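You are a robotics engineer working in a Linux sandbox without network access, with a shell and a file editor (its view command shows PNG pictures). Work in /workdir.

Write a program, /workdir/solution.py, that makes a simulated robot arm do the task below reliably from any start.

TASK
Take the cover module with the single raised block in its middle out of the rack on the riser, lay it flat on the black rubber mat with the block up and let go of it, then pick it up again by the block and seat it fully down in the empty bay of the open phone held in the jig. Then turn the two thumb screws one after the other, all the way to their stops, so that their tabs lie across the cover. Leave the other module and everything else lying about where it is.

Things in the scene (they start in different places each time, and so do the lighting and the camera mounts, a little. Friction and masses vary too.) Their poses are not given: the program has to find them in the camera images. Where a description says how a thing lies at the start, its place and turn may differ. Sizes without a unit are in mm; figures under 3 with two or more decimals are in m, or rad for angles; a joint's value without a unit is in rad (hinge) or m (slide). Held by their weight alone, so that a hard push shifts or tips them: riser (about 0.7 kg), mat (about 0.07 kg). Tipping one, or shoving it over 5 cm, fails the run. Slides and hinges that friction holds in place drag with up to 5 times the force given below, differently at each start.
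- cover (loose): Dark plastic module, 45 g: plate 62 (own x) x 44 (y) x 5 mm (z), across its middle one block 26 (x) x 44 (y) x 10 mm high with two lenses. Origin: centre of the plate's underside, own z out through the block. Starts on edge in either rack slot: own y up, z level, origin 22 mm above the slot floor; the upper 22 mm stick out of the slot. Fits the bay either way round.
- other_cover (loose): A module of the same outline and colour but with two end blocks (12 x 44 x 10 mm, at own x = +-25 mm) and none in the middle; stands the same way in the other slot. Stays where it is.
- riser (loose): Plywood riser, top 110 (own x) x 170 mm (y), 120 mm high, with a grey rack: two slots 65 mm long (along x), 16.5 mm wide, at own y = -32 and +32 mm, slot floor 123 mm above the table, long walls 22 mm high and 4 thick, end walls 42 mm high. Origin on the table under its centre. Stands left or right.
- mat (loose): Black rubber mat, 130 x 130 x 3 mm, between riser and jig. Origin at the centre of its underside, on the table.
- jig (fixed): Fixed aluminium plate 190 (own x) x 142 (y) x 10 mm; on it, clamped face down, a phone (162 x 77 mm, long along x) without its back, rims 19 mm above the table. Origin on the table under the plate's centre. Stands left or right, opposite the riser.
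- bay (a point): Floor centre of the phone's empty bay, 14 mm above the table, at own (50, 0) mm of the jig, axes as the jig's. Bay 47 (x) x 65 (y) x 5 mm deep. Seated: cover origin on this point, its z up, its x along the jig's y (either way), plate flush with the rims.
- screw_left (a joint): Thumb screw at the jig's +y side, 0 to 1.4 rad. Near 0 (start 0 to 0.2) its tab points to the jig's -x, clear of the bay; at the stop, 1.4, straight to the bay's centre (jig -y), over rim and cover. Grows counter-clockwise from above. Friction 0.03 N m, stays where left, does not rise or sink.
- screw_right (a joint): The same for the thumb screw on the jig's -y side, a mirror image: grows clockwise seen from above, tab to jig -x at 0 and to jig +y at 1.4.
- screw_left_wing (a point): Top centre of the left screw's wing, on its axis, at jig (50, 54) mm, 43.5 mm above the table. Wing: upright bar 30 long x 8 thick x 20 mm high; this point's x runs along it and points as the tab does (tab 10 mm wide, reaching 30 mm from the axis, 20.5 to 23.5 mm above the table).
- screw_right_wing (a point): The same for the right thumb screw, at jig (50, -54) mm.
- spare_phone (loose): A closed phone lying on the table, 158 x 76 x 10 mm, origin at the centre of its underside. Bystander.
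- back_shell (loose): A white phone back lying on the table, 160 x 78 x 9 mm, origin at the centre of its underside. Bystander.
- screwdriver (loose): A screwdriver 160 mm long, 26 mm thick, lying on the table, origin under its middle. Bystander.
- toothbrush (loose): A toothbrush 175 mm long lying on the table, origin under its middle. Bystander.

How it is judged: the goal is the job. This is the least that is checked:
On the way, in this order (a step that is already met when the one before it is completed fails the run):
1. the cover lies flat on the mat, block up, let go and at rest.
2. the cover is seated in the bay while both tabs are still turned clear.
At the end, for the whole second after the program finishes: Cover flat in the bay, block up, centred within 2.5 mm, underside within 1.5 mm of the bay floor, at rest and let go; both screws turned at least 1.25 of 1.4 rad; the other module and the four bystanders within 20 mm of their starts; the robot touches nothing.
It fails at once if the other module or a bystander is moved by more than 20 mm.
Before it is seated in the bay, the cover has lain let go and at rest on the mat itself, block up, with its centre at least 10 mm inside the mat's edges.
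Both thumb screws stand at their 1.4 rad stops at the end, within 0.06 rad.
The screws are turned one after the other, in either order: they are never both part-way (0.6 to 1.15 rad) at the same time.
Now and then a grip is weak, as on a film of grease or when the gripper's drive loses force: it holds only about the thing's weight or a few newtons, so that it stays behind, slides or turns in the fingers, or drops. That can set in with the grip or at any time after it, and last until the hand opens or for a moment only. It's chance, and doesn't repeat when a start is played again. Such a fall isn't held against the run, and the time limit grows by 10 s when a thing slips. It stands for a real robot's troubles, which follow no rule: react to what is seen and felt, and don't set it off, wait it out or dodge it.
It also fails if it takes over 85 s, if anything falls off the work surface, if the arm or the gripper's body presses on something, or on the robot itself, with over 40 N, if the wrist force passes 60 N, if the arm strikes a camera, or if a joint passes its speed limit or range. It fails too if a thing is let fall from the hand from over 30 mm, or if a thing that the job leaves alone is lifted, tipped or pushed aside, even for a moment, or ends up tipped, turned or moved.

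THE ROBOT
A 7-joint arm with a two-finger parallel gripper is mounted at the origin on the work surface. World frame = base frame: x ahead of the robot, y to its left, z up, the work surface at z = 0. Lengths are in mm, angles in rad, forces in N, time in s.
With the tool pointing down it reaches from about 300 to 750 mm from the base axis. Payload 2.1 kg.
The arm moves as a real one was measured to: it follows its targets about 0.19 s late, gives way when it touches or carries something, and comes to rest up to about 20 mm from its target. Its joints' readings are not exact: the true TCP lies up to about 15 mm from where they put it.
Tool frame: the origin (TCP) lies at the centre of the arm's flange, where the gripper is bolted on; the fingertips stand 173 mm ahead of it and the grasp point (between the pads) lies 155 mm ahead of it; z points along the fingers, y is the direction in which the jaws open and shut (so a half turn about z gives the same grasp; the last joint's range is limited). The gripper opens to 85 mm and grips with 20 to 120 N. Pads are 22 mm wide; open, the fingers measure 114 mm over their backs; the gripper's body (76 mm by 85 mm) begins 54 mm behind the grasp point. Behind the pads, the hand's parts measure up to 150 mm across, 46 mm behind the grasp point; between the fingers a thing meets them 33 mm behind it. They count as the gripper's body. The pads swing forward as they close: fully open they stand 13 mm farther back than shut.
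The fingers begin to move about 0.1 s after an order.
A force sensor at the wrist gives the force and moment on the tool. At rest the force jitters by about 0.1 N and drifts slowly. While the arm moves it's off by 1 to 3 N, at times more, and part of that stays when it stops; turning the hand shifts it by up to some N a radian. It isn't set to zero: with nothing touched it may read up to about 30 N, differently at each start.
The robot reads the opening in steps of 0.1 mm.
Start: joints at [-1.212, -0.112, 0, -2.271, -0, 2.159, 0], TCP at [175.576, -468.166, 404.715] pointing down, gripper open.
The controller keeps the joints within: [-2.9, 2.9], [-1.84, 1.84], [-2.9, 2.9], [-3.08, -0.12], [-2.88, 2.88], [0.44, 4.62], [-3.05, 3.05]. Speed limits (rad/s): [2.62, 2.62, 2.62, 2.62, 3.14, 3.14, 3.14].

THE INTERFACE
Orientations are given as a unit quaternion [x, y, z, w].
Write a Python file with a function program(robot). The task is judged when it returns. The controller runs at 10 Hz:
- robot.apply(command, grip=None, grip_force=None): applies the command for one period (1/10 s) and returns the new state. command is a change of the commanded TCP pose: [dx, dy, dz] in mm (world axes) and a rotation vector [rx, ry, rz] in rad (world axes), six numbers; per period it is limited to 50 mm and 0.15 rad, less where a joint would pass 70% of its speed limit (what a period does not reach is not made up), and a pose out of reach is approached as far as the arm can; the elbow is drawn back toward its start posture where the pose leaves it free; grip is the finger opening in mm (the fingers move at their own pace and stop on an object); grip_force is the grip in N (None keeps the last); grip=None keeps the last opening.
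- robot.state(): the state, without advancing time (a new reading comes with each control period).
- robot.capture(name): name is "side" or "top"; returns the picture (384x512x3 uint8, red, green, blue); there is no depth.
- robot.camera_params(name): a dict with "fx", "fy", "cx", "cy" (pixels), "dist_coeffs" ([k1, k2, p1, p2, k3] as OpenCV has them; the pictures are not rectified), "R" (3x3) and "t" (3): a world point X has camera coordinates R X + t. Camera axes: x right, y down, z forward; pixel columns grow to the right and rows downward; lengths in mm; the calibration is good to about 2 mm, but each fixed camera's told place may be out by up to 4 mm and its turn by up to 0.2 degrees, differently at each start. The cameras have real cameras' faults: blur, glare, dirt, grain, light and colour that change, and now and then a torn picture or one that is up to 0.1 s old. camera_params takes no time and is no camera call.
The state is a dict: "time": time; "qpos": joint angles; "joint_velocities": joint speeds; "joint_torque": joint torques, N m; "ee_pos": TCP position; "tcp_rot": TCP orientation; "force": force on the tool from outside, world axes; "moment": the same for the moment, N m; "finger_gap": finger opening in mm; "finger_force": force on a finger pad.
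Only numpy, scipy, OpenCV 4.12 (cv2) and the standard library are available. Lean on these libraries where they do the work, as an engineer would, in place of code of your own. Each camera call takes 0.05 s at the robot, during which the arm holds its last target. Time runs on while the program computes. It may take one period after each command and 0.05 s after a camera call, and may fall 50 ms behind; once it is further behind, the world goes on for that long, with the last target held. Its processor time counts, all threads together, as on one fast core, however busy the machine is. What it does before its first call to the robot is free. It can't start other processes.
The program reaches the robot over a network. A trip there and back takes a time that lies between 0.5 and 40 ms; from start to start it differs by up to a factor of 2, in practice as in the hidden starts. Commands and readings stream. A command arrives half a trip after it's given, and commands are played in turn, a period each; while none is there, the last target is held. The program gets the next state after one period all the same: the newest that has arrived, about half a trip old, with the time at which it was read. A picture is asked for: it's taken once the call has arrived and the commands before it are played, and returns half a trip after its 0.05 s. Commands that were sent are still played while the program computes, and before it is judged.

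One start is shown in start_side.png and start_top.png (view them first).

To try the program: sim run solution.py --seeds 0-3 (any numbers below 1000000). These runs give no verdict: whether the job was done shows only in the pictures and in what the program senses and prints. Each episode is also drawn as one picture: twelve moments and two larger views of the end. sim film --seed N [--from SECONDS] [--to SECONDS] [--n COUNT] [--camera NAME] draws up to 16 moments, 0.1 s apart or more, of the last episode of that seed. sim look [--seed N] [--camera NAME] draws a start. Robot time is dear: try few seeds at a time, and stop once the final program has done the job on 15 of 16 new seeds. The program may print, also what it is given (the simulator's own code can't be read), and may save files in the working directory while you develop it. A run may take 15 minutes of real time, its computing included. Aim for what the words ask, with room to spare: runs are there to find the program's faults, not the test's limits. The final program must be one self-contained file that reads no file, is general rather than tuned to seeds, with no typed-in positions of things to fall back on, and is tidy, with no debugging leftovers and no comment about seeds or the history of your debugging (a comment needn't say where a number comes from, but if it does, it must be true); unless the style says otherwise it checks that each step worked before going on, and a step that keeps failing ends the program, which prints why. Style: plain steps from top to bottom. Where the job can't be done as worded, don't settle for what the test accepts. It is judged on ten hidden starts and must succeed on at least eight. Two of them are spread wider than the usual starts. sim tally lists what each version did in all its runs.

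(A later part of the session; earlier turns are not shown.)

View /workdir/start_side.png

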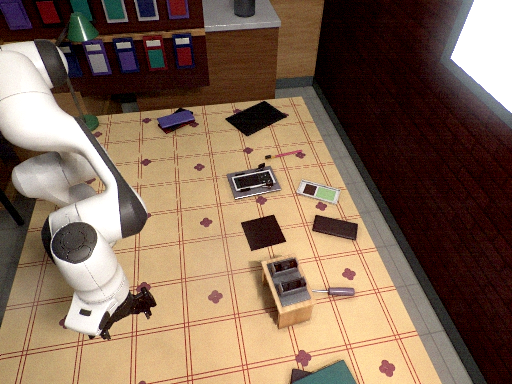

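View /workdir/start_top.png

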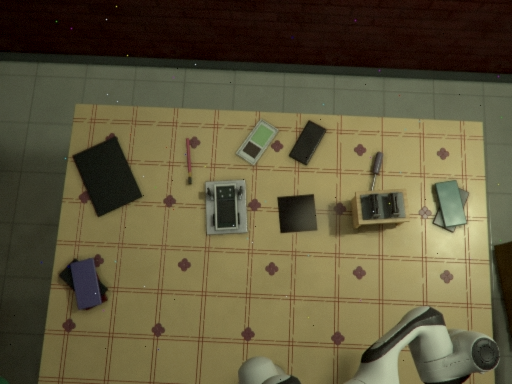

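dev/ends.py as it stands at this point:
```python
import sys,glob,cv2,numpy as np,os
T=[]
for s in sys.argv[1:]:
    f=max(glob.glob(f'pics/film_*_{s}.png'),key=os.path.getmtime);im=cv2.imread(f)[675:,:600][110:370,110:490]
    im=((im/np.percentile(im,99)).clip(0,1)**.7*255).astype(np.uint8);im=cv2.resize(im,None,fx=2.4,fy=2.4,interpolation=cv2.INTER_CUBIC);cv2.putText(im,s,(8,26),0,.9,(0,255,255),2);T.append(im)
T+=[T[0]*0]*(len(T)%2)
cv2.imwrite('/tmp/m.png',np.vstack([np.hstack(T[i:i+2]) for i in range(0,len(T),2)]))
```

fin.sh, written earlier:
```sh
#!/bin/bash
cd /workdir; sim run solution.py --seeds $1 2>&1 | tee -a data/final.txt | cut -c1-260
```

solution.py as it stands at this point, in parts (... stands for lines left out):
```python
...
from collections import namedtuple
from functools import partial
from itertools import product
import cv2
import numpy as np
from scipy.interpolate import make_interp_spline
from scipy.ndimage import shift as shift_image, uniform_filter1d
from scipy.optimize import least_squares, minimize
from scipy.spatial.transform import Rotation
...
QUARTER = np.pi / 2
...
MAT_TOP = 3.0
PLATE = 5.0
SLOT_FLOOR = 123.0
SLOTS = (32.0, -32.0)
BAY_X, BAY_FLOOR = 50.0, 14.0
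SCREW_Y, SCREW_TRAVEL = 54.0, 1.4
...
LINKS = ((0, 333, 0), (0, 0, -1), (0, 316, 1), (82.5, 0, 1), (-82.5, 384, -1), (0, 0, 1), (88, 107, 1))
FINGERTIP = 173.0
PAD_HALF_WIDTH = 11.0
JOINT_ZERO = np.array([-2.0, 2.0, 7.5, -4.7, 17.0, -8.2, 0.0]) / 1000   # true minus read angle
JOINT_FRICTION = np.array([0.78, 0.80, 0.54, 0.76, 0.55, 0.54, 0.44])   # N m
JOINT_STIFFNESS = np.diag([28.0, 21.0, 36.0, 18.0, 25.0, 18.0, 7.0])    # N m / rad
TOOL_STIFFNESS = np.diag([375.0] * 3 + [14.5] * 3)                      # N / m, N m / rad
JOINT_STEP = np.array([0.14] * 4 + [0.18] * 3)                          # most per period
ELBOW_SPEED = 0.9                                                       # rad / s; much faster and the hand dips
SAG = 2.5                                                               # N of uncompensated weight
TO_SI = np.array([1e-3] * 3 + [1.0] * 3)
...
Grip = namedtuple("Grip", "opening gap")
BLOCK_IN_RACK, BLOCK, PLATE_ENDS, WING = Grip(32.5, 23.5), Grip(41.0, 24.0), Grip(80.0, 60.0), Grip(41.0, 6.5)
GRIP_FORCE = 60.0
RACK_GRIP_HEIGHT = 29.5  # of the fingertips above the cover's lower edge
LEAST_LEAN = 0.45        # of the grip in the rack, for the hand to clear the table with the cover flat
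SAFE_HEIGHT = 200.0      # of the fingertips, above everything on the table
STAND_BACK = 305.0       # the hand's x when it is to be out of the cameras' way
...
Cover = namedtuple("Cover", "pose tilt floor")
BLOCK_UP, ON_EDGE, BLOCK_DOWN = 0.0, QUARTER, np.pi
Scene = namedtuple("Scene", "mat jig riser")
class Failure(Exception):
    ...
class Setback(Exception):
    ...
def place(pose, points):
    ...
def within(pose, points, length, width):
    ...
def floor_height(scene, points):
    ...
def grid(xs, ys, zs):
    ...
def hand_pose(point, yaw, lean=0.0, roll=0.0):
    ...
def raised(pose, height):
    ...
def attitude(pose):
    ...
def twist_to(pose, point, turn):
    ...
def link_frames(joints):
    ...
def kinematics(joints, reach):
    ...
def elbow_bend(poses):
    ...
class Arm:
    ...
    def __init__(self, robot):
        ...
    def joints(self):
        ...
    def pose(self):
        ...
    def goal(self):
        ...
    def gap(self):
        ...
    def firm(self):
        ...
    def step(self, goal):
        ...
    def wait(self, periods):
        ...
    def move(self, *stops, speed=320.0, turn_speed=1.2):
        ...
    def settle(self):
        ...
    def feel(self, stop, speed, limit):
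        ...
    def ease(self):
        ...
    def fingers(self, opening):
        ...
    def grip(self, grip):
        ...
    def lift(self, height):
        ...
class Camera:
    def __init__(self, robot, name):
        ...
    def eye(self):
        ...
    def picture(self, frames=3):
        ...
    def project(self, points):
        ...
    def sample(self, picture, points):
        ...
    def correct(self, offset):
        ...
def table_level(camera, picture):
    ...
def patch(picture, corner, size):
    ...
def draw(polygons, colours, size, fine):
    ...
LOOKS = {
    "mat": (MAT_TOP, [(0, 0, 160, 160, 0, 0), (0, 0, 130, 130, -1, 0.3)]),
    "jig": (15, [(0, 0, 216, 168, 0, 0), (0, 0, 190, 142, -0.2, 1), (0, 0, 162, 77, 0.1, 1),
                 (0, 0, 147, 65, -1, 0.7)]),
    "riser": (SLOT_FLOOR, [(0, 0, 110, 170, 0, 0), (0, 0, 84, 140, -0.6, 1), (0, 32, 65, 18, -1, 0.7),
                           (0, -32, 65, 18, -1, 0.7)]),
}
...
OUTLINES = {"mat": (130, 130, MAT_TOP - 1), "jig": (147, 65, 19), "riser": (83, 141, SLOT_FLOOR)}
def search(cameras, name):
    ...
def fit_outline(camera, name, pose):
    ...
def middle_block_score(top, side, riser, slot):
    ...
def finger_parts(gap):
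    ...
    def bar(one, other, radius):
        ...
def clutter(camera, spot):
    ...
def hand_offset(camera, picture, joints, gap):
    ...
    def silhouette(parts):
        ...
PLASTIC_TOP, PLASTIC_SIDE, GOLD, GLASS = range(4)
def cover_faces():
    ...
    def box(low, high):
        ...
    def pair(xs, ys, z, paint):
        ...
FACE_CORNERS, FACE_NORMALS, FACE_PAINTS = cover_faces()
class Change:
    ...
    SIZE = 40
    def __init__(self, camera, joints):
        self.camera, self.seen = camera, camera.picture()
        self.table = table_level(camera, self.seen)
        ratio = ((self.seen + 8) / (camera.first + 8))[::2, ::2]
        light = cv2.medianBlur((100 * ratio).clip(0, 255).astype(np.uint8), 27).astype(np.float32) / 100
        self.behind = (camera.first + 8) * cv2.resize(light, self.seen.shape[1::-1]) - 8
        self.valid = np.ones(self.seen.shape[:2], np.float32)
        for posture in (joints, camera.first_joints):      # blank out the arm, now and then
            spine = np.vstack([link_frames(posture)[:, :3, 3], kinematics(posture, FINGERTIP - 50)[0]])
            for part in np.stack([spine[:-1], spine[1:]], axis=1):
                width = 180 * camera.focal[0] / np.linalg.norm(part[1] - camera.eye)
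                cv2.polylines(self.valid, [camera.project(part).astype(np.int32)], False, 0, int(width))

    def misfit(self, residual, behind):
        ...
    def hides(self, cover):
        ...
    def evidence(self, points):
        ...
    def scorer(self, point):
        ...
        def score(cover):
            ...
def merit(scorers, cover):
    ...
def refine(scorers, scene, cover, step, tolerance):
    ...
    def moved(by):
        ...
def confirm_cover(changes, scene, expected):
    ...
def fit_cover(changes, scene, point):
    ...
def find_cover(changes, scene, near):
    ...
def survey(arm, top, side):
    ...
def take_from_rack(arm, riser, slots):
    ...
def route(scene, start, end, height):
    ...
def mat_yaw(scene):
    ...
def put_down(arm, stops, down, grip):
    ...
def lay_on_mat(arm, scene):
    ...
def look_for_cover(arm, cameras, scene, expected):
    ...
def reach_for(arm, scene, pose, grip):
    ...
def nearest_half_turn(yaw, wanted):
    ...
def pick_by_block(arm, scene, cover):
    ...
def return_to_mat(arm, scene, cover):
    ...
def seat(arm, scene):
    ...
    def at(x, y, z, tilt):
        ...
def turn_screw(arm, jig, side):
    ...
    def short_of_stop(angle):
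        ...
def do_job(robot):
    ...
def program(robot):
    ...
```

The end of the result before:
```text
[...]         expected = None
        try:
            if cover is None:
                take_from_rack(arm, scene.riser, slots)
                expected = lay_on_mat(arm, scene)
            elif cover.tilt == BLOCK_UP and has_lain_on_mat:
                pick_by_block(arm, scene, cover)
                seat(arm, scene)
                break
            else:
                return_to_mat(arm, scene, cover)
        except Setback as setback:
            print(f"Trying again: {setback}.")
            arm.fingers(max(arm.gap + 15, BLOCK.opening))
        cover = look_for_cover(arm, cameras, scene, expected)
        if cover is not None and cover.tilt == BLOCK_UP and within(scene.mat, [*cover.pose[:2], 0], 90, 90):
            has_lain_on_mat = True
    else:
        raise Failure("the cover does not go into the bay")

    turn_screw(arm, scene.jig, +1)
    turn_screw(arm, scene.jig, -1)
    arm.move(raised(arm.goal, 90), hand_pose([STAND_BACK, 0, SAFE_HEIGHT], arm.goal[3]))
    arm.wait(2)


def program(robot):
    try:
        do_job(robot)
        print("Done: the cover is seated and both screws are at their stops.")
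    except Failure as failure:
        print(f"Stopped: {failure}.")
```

```bash
cd /workdir && sed -i 's/# blank out the arm, now and then/# blank out the arm in both pictures/' solution.py && awk 'length>115{print FILENAME": "FNR": "length}' solution.py; cp solution.py dev/sol_v2.py; dev/fin.sh 200-205 | grep -v drawn; python3 dev/ends.py 200 201 202 203 204 205; sim tally | tail -1
```

View /tmp/m.png

```text
seed 200: ran (48.38 s, 1.13 s of it while the program computed)
  peaks (forces smoothed over 0.04 s; joint_speed as a share of its limit): {'wrist_N': 14.36, 'joint_speed': 0.69}
  printed:
    Done: the cover is seated and both screws are at their stops.
seed 201: ran (50.12 s, 0.78 s of it while the program computed)
  peaks (forces smoothed over 0.04 s; joint_speed as a share of its limit): {'wrist_N': 15.82, 'joint_speed': 0.68}
  printed:
    Gripping again: the grip went weak.
    Done: the cover is seated and both screws are at their stops.
seed 202: ran (45.7 s, 0.57 s of it while the program computed)
  peaks (forces smoothed over 0.04 s; joint_speed as a share of its limit): {'wrist_N': 15.49, 'joint_speed': 0.7}
  printed:
    Done: the cover is seated and both screws are at their stops.
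seed 203: ran (47.23 s, 1.18 s of it while the program computed)
  peaks (forces smoothed over 0.04 s; joint_speed as a share of its limit): {'wrist_N': 15.29, 'joint_speed': 0.69}
  printed:
    Done: the cover is seated and both screws are at their stops.
seed 204: ran (53.03 s, 1.4 s of it while the program computed)
  peaks (forces smoothed over 0.04 s; joint_speed as a share of its limit): {'wrist_N': 14.94, 'joint_speed': 0.69}
  printed:
    Trying again: the grip went weak.
    Done: the cover is seated and both screws are at their stops.
seed 205: ran (46.82 s, 0.59 s of it while the program computed)
  peaks (forces smoothed over 0.04 s; joint_speed as a share of its limit): {'wrist_N': 14.88, 'joint_speed': 0.71}
  printed:
    Done: the cover is seated and both screws are at their stops.
6 run
version 19, solution.py as it stands: 6 runs, on seeds 200-205; peak wrist force 16 N, highest fall 0 mm, largest shift of a thing to be left alone 0 mm
```

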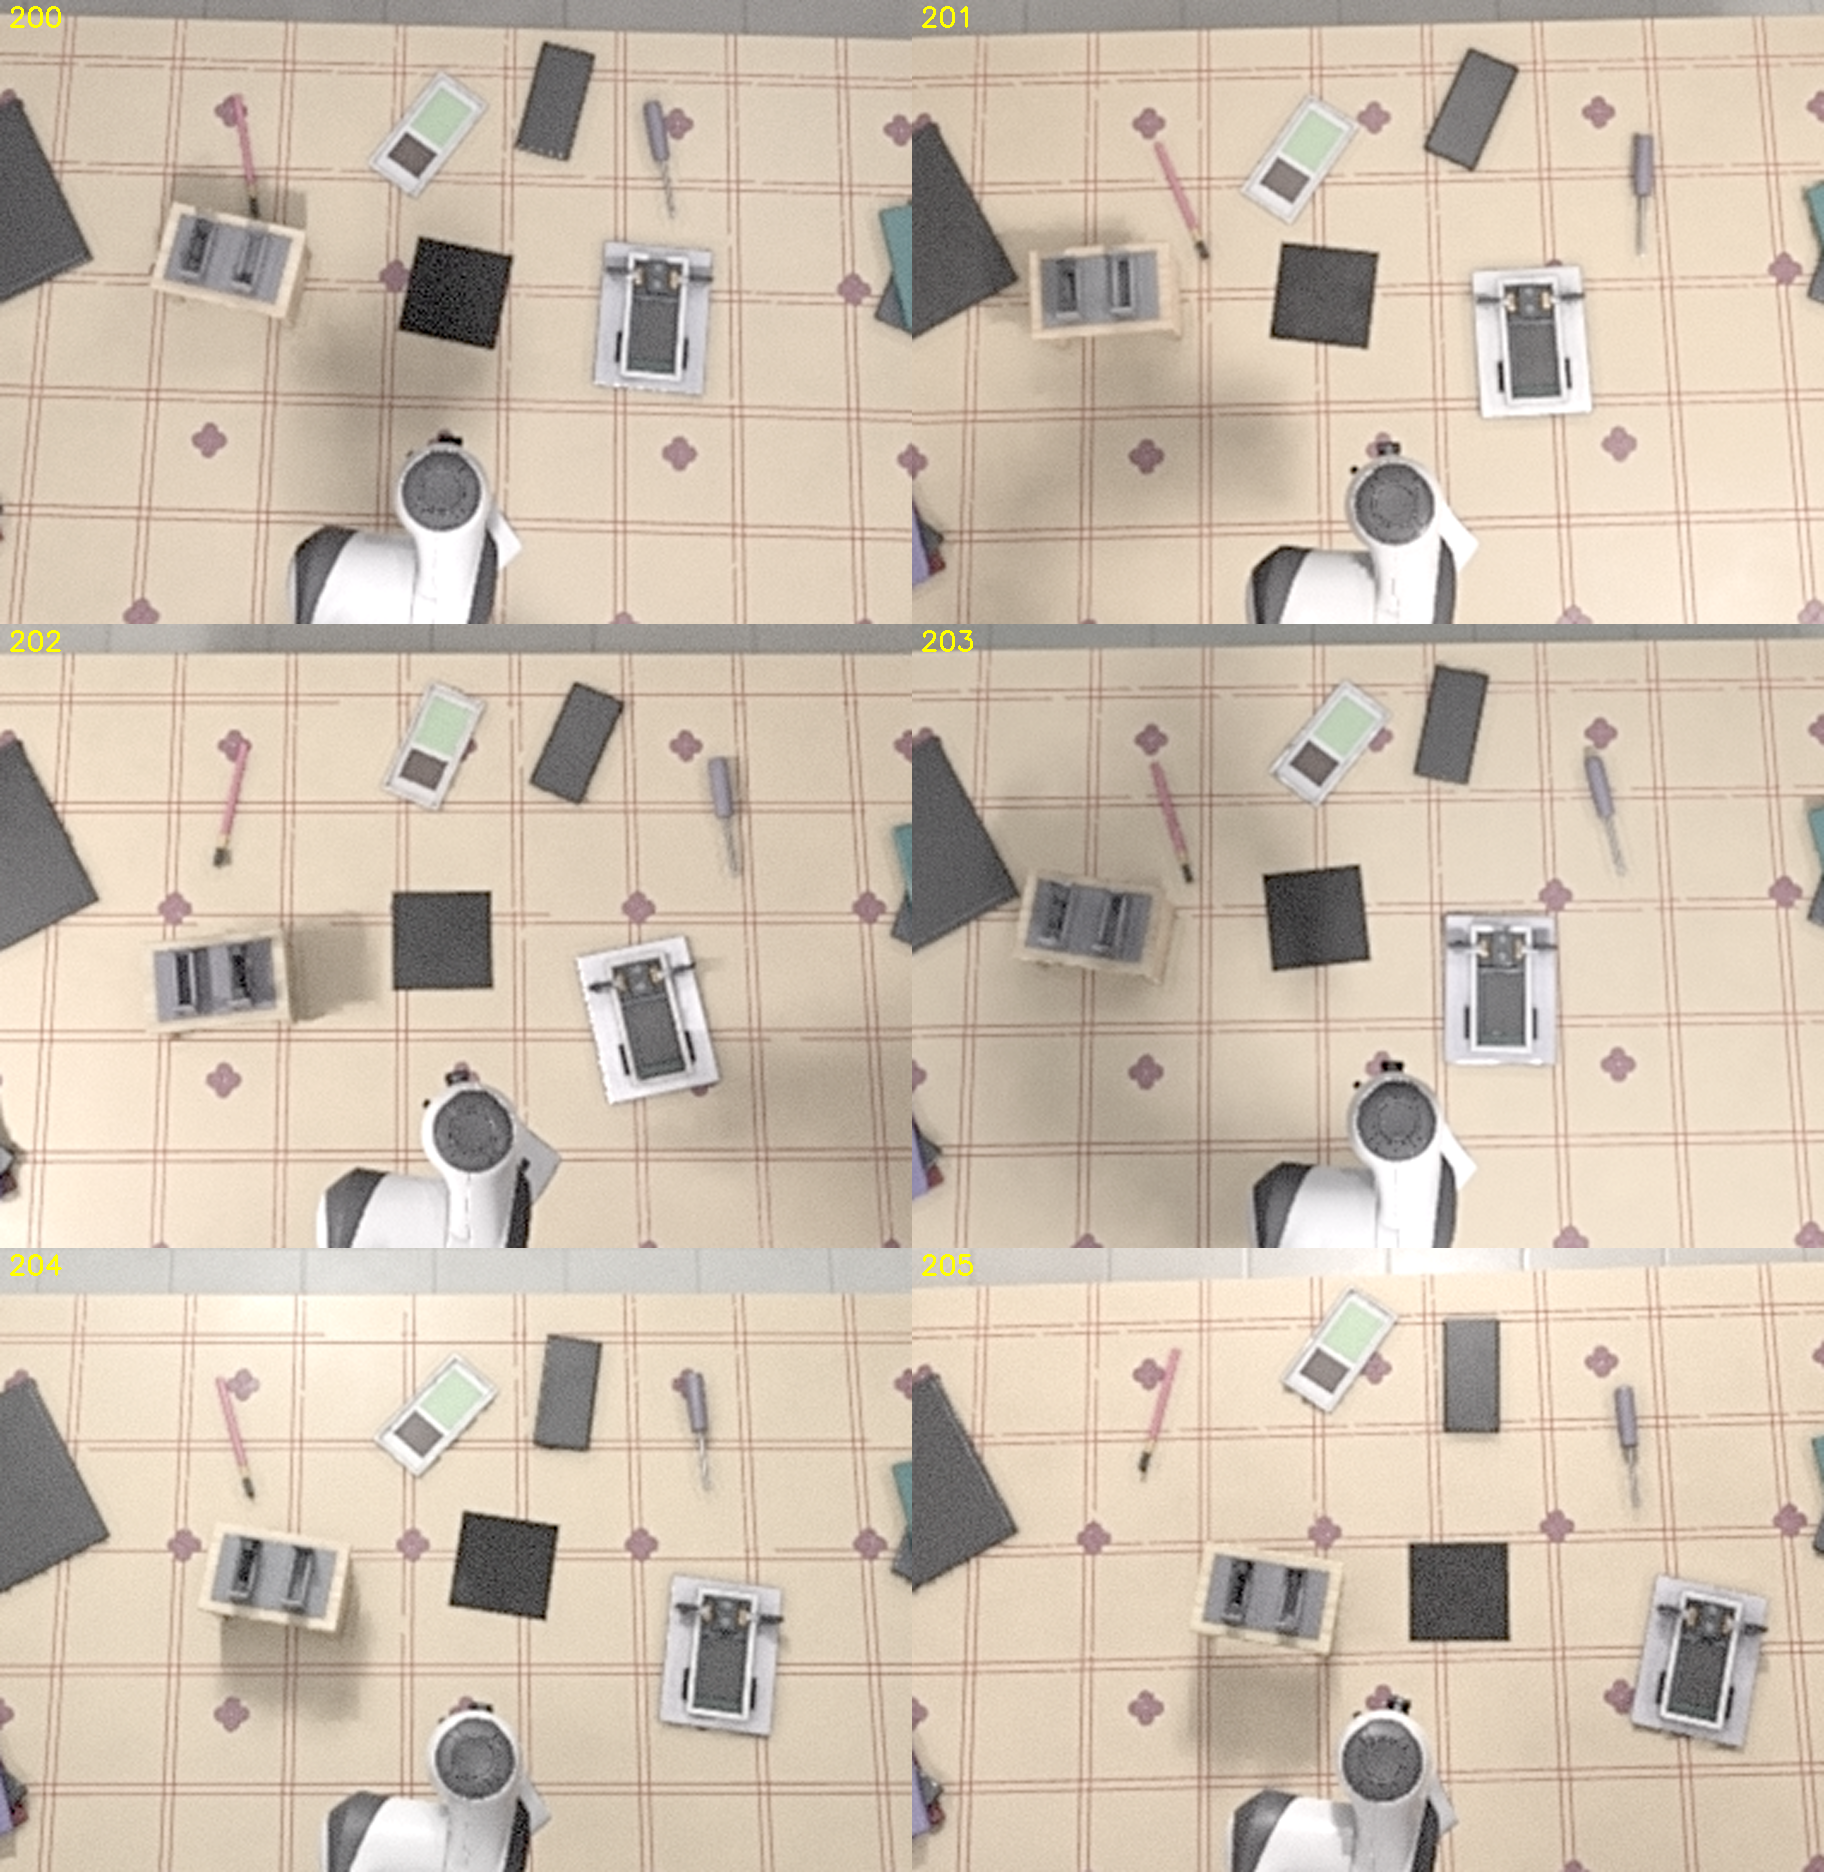

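```bash
cd /workdir && dev/fin.sh 206-211 | grep -v drawn; python3 dev/ends.py 206 207 208 209 210 211; sim tally | tail -1
```

View /tmp/m.png

```text
seed 206: ran (46.96 s, 1.42 s of it while the program computed)
  peaks (forces smoothed over 0.04 s; joint_speed as a share of its limit): {'wrist_N': 16.45, 'joint_speed': 0.71}
  printed:
    Done: the cover is seated and both screws are at their stops.
seed 207: ran (47.14 s, 1.3 s of it while the program computed)
  peaks (forces smoothed over 0.04 s; joint_speed as a share of its limit): {'wrist_N': 15.38, 'joint_speed': 0.7}
  printed:
    Done: the cover is seated and both screws are at their stops.
seed 208: ran (48.32 s, 2.58 s of it while the program computed)
  peaks (forces smoothed over 0.04 s; joint_speed as a share of its limit): {'wrist_N': 14.56, 'joint_speed': 0.71}
  printed:
    Done: the cover is seated and both screws are at their stops.
seed 209: ran (44.99 s, 0.77 s of it while the program computed)
  peaks (forces smoothed over 0.04 s; joint_speed as a share of its limit): {'wrist_N': 14.2, 'joint_speed': 0.56}
  printed:
    Done: the cover is seated and both screws are at their stops.
seed 210: ran (46.1 s, 1.27 s of it while the program computed)
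  peaks (forces smoothed over 0.04 s; joint_speed as a share of its limit): {'wrist_N': 13.42, 'joint_speed': 0.6}
  printed:
    Done: the cover is seated and both screws are at their stops.
seed 211: ran (49.33 s, 0.8 s of it while the program computed)
  peaks (forces smoothed over 0.04 s; joint_speed as a share of its limit): {'wrist_N': 15.4, 'joint_speed': 0.71}
  printed:
    Gripping again: the grip went weak.
    Done: the cover is seated and both screws are at their stops.
6 run
version 19, solution.py as it stands: 12 runs, on seeds 200-211; peak wrist force 16 N, highest fall 0 mm, largest shift of a thing to be left alone 0 mm
```

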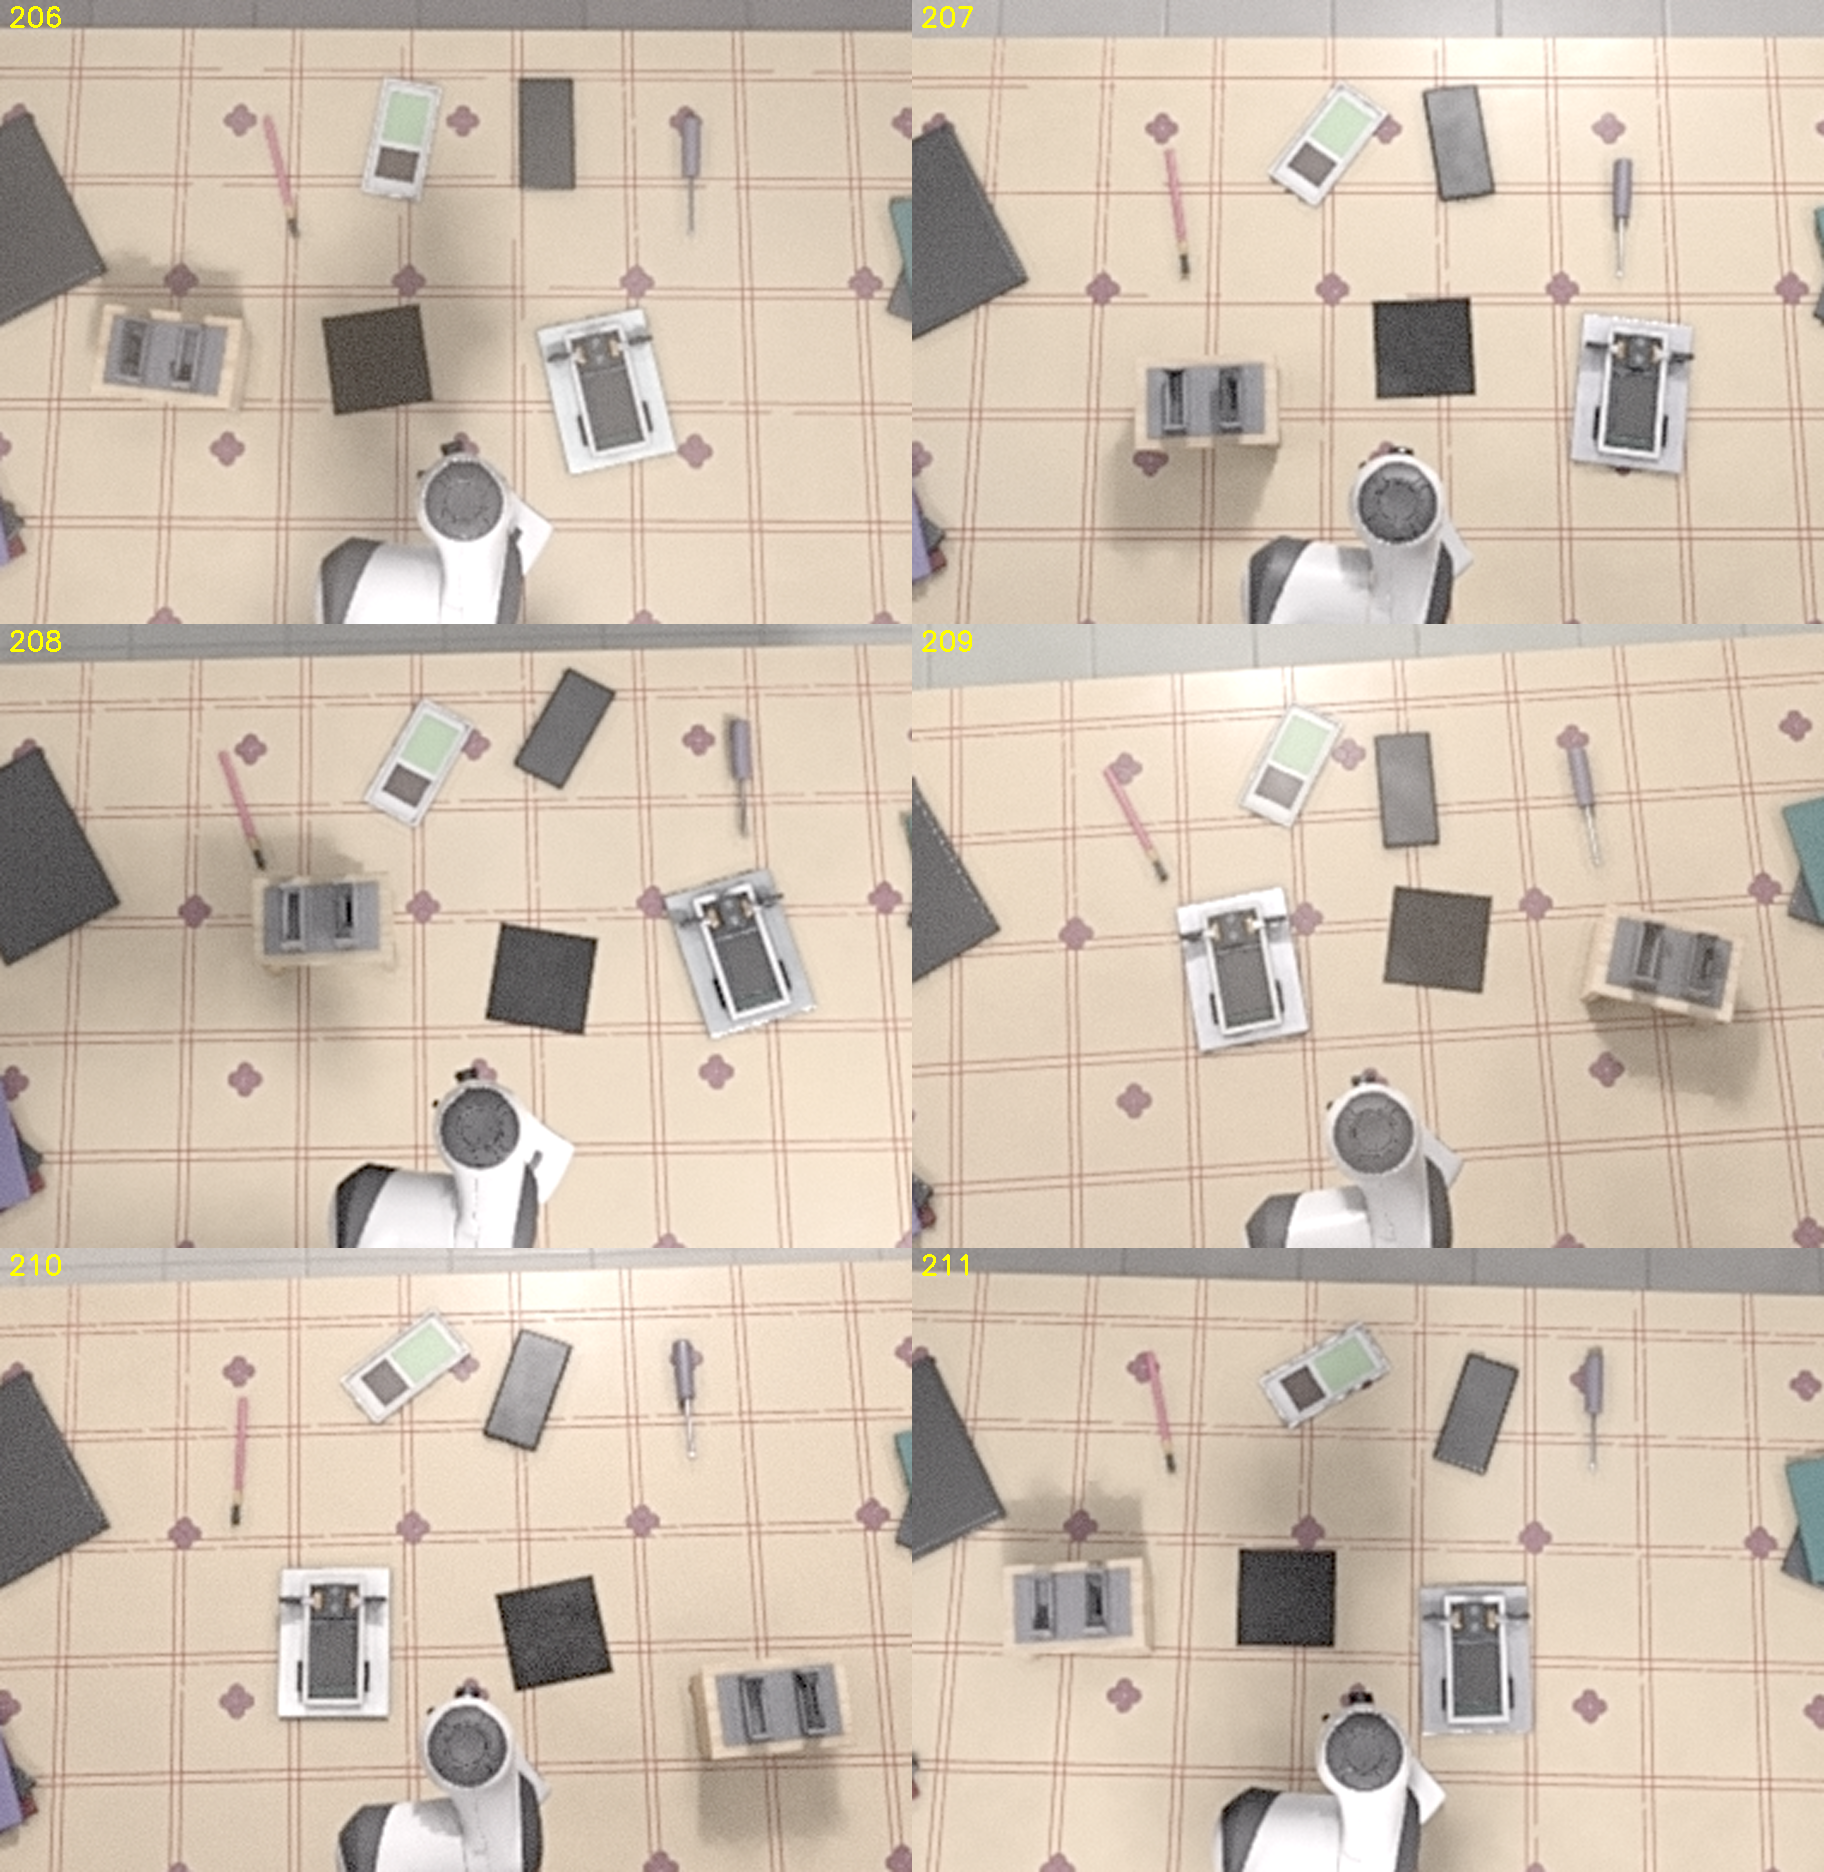

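```bash
cd /workdir && dev/fin.sh 212-215 | grep -v drawn; python3 dev/ends.py 212 213 214 215; sim tally | tail -7; cmp solution.py dev/sol_v2.py && echo same; grep -n 'print(\|open(\|seed' solution.py
```

View /tmp/m.png

```text
seed 212: ran (50.85 s, 1.62 s of it while the program computed)
  peaks (forces smoothed over 0.04 s; joint_speed as a share of its limit): {'wrist_N': 15.32, 'joint_speed': 0.61}
  printed:
    Gripping again: the grip went weak.
    Done: the cover is seated and both screws are at their stops.
seed 213: ran (50.92 s, 1.48 s of it while the program computed)
  peaks (forces smoothed over 0.04 s; joint_speed as a share of its limit): {'wrist_N': 12.34, 'joint_speed': 0.56}
  printed:
    Trying again: a finger met something on the way into the rack.
    Done: the cover is seated and both screws are at their stops.
seed 214: ran (46.88 s, 1.13 s of it while the program computed)
  peaks (forces smoothed over 0.04 s; joint_speed as a share of its limit): {'wrist_N': 17.44, 'joint_speed': 0.66}
  printed:
    Done: the cover is seated and both screws are at their stops.
seed 215: ran (47.83 s, 1.71 s of it while the program computed)
  peaks (forces smoothed over 0.04 s; joint_speed as a share of its limit): {'wrist_N': 15.02, 'joint_speed': 0.7}
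  printed:
    Done: the cover is seated and both screws are at their stops.
4 run
version 13, dev/off.py: 2 runs, on seeds 22; peak wrist force 15 N, highest fall 0 mm, largest shift of a thing to be left alone 0 mm
version 14, solution.py: 10 runs, on seeds 100-109; peak wrist force 16 N, highest fall 0 mm, largest shift of a thing to be left alone 26 mm
version 15, dev/short.py: 1 runs, on seeds 106; peak wrist force 14 N, highest fall 0 mm, largest shift of a thing to be left alone 26 mm
version 16, dev/run.py: 1 runs, on seeds 106; peak wrist force 14 N, highest fall 0 mm, largest shift of a thing to be left alone 0 mm
version 17, dev/lean0.py: 1 runs, on seeds 23; peak wrist force 12 N, highest fall 2 mm, largest shift of a thing to be left alone 1 mm
version 18, dev/wrong.py: 1 runs, on seeds 24; peak wrist force 4 N, highest fall 0 mm, largest shift of a thing to be left alone 1 mm
version 19, solution.py as it stands: 16 runs, on seeds 200-215; peak wrist force 17 N, highest fall 0 mm, largest shift of a thing to be left alone 0 mm
same
687:            print(f"Trying again: {setback}.")
782:            print(f"Gripping again: {setback}.")
878:            print(f"Trying again: {setback}.")
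904:            print(f"Trying again: {setback}.")
921:        print("Done: the cover is seated and both screws are at their stops.")
923:        print(f"Stopped: {failure}.")
```

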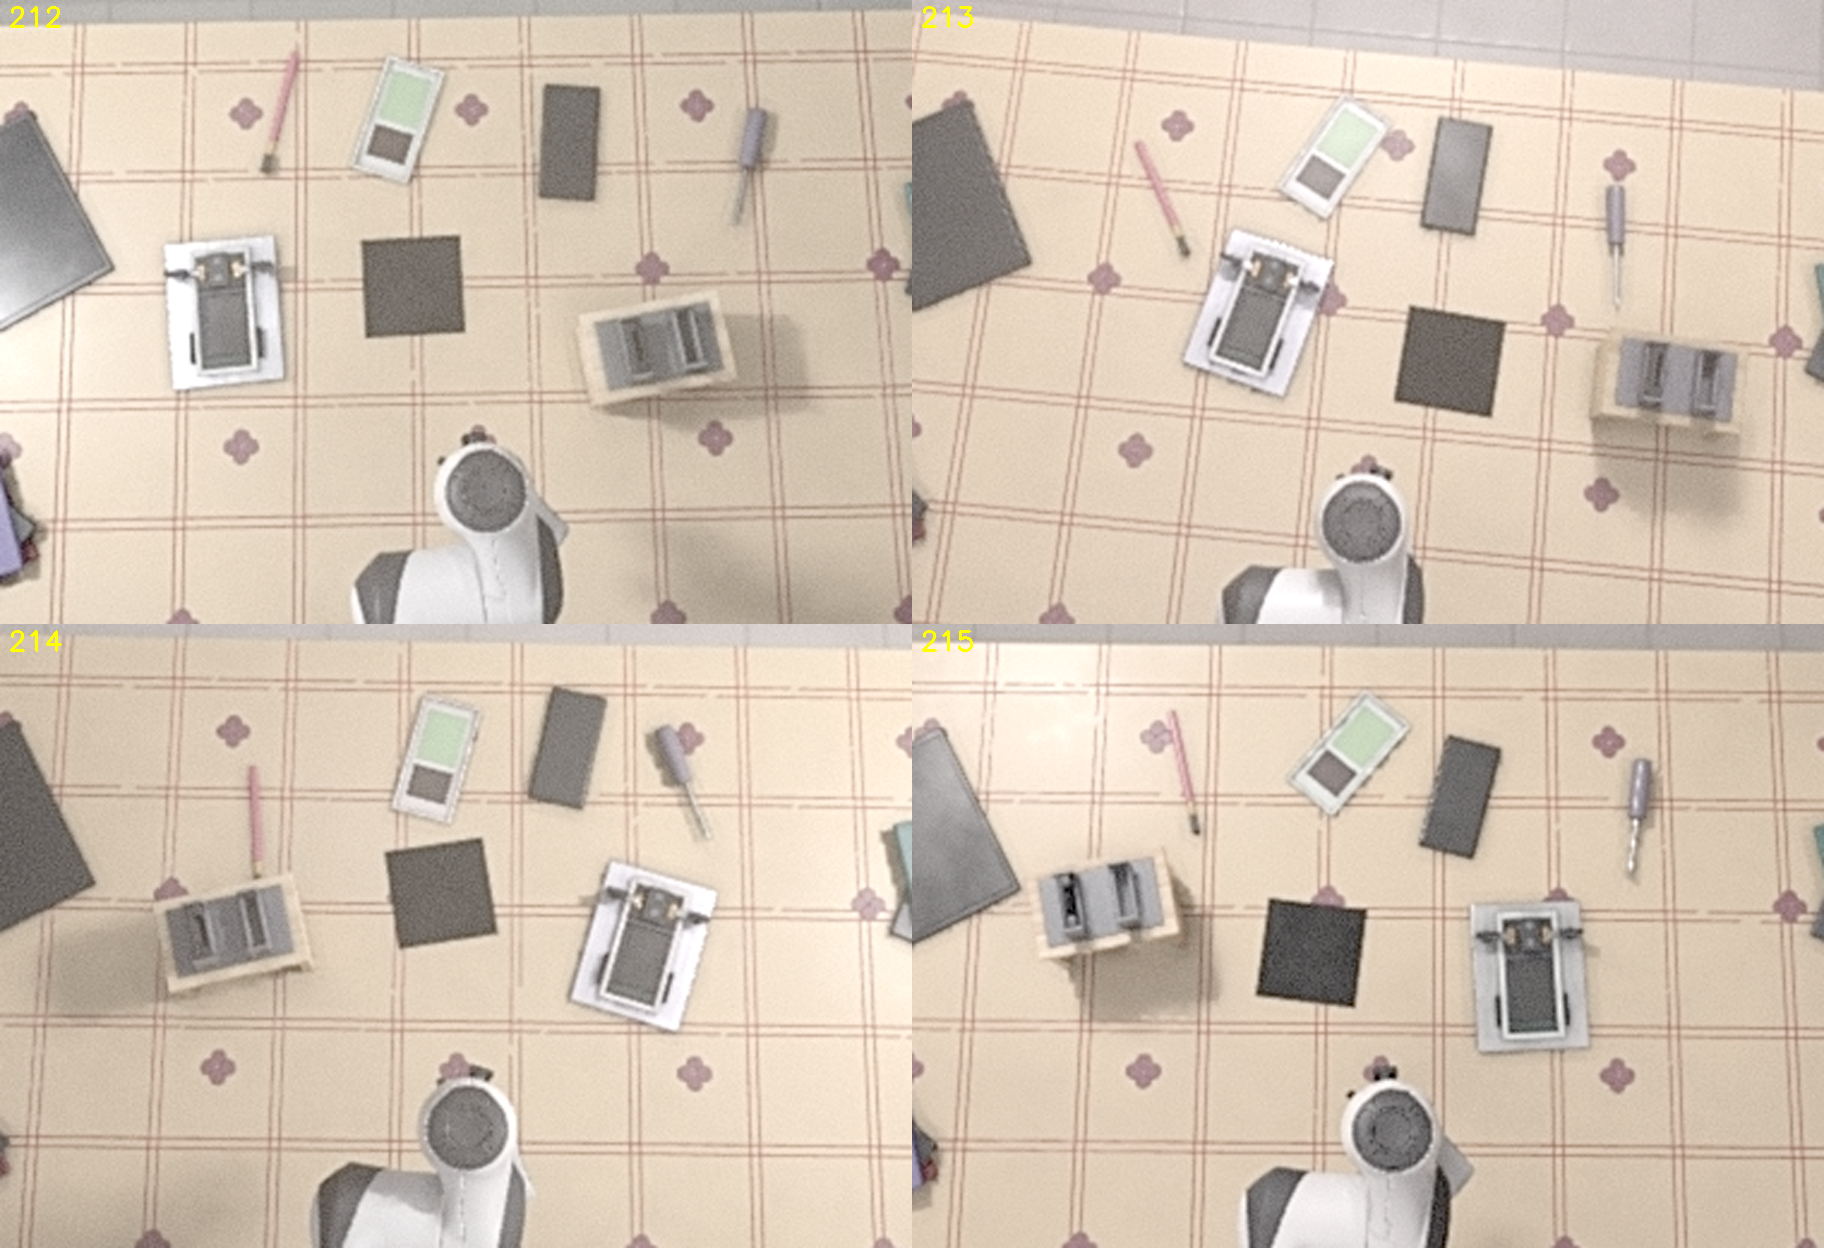

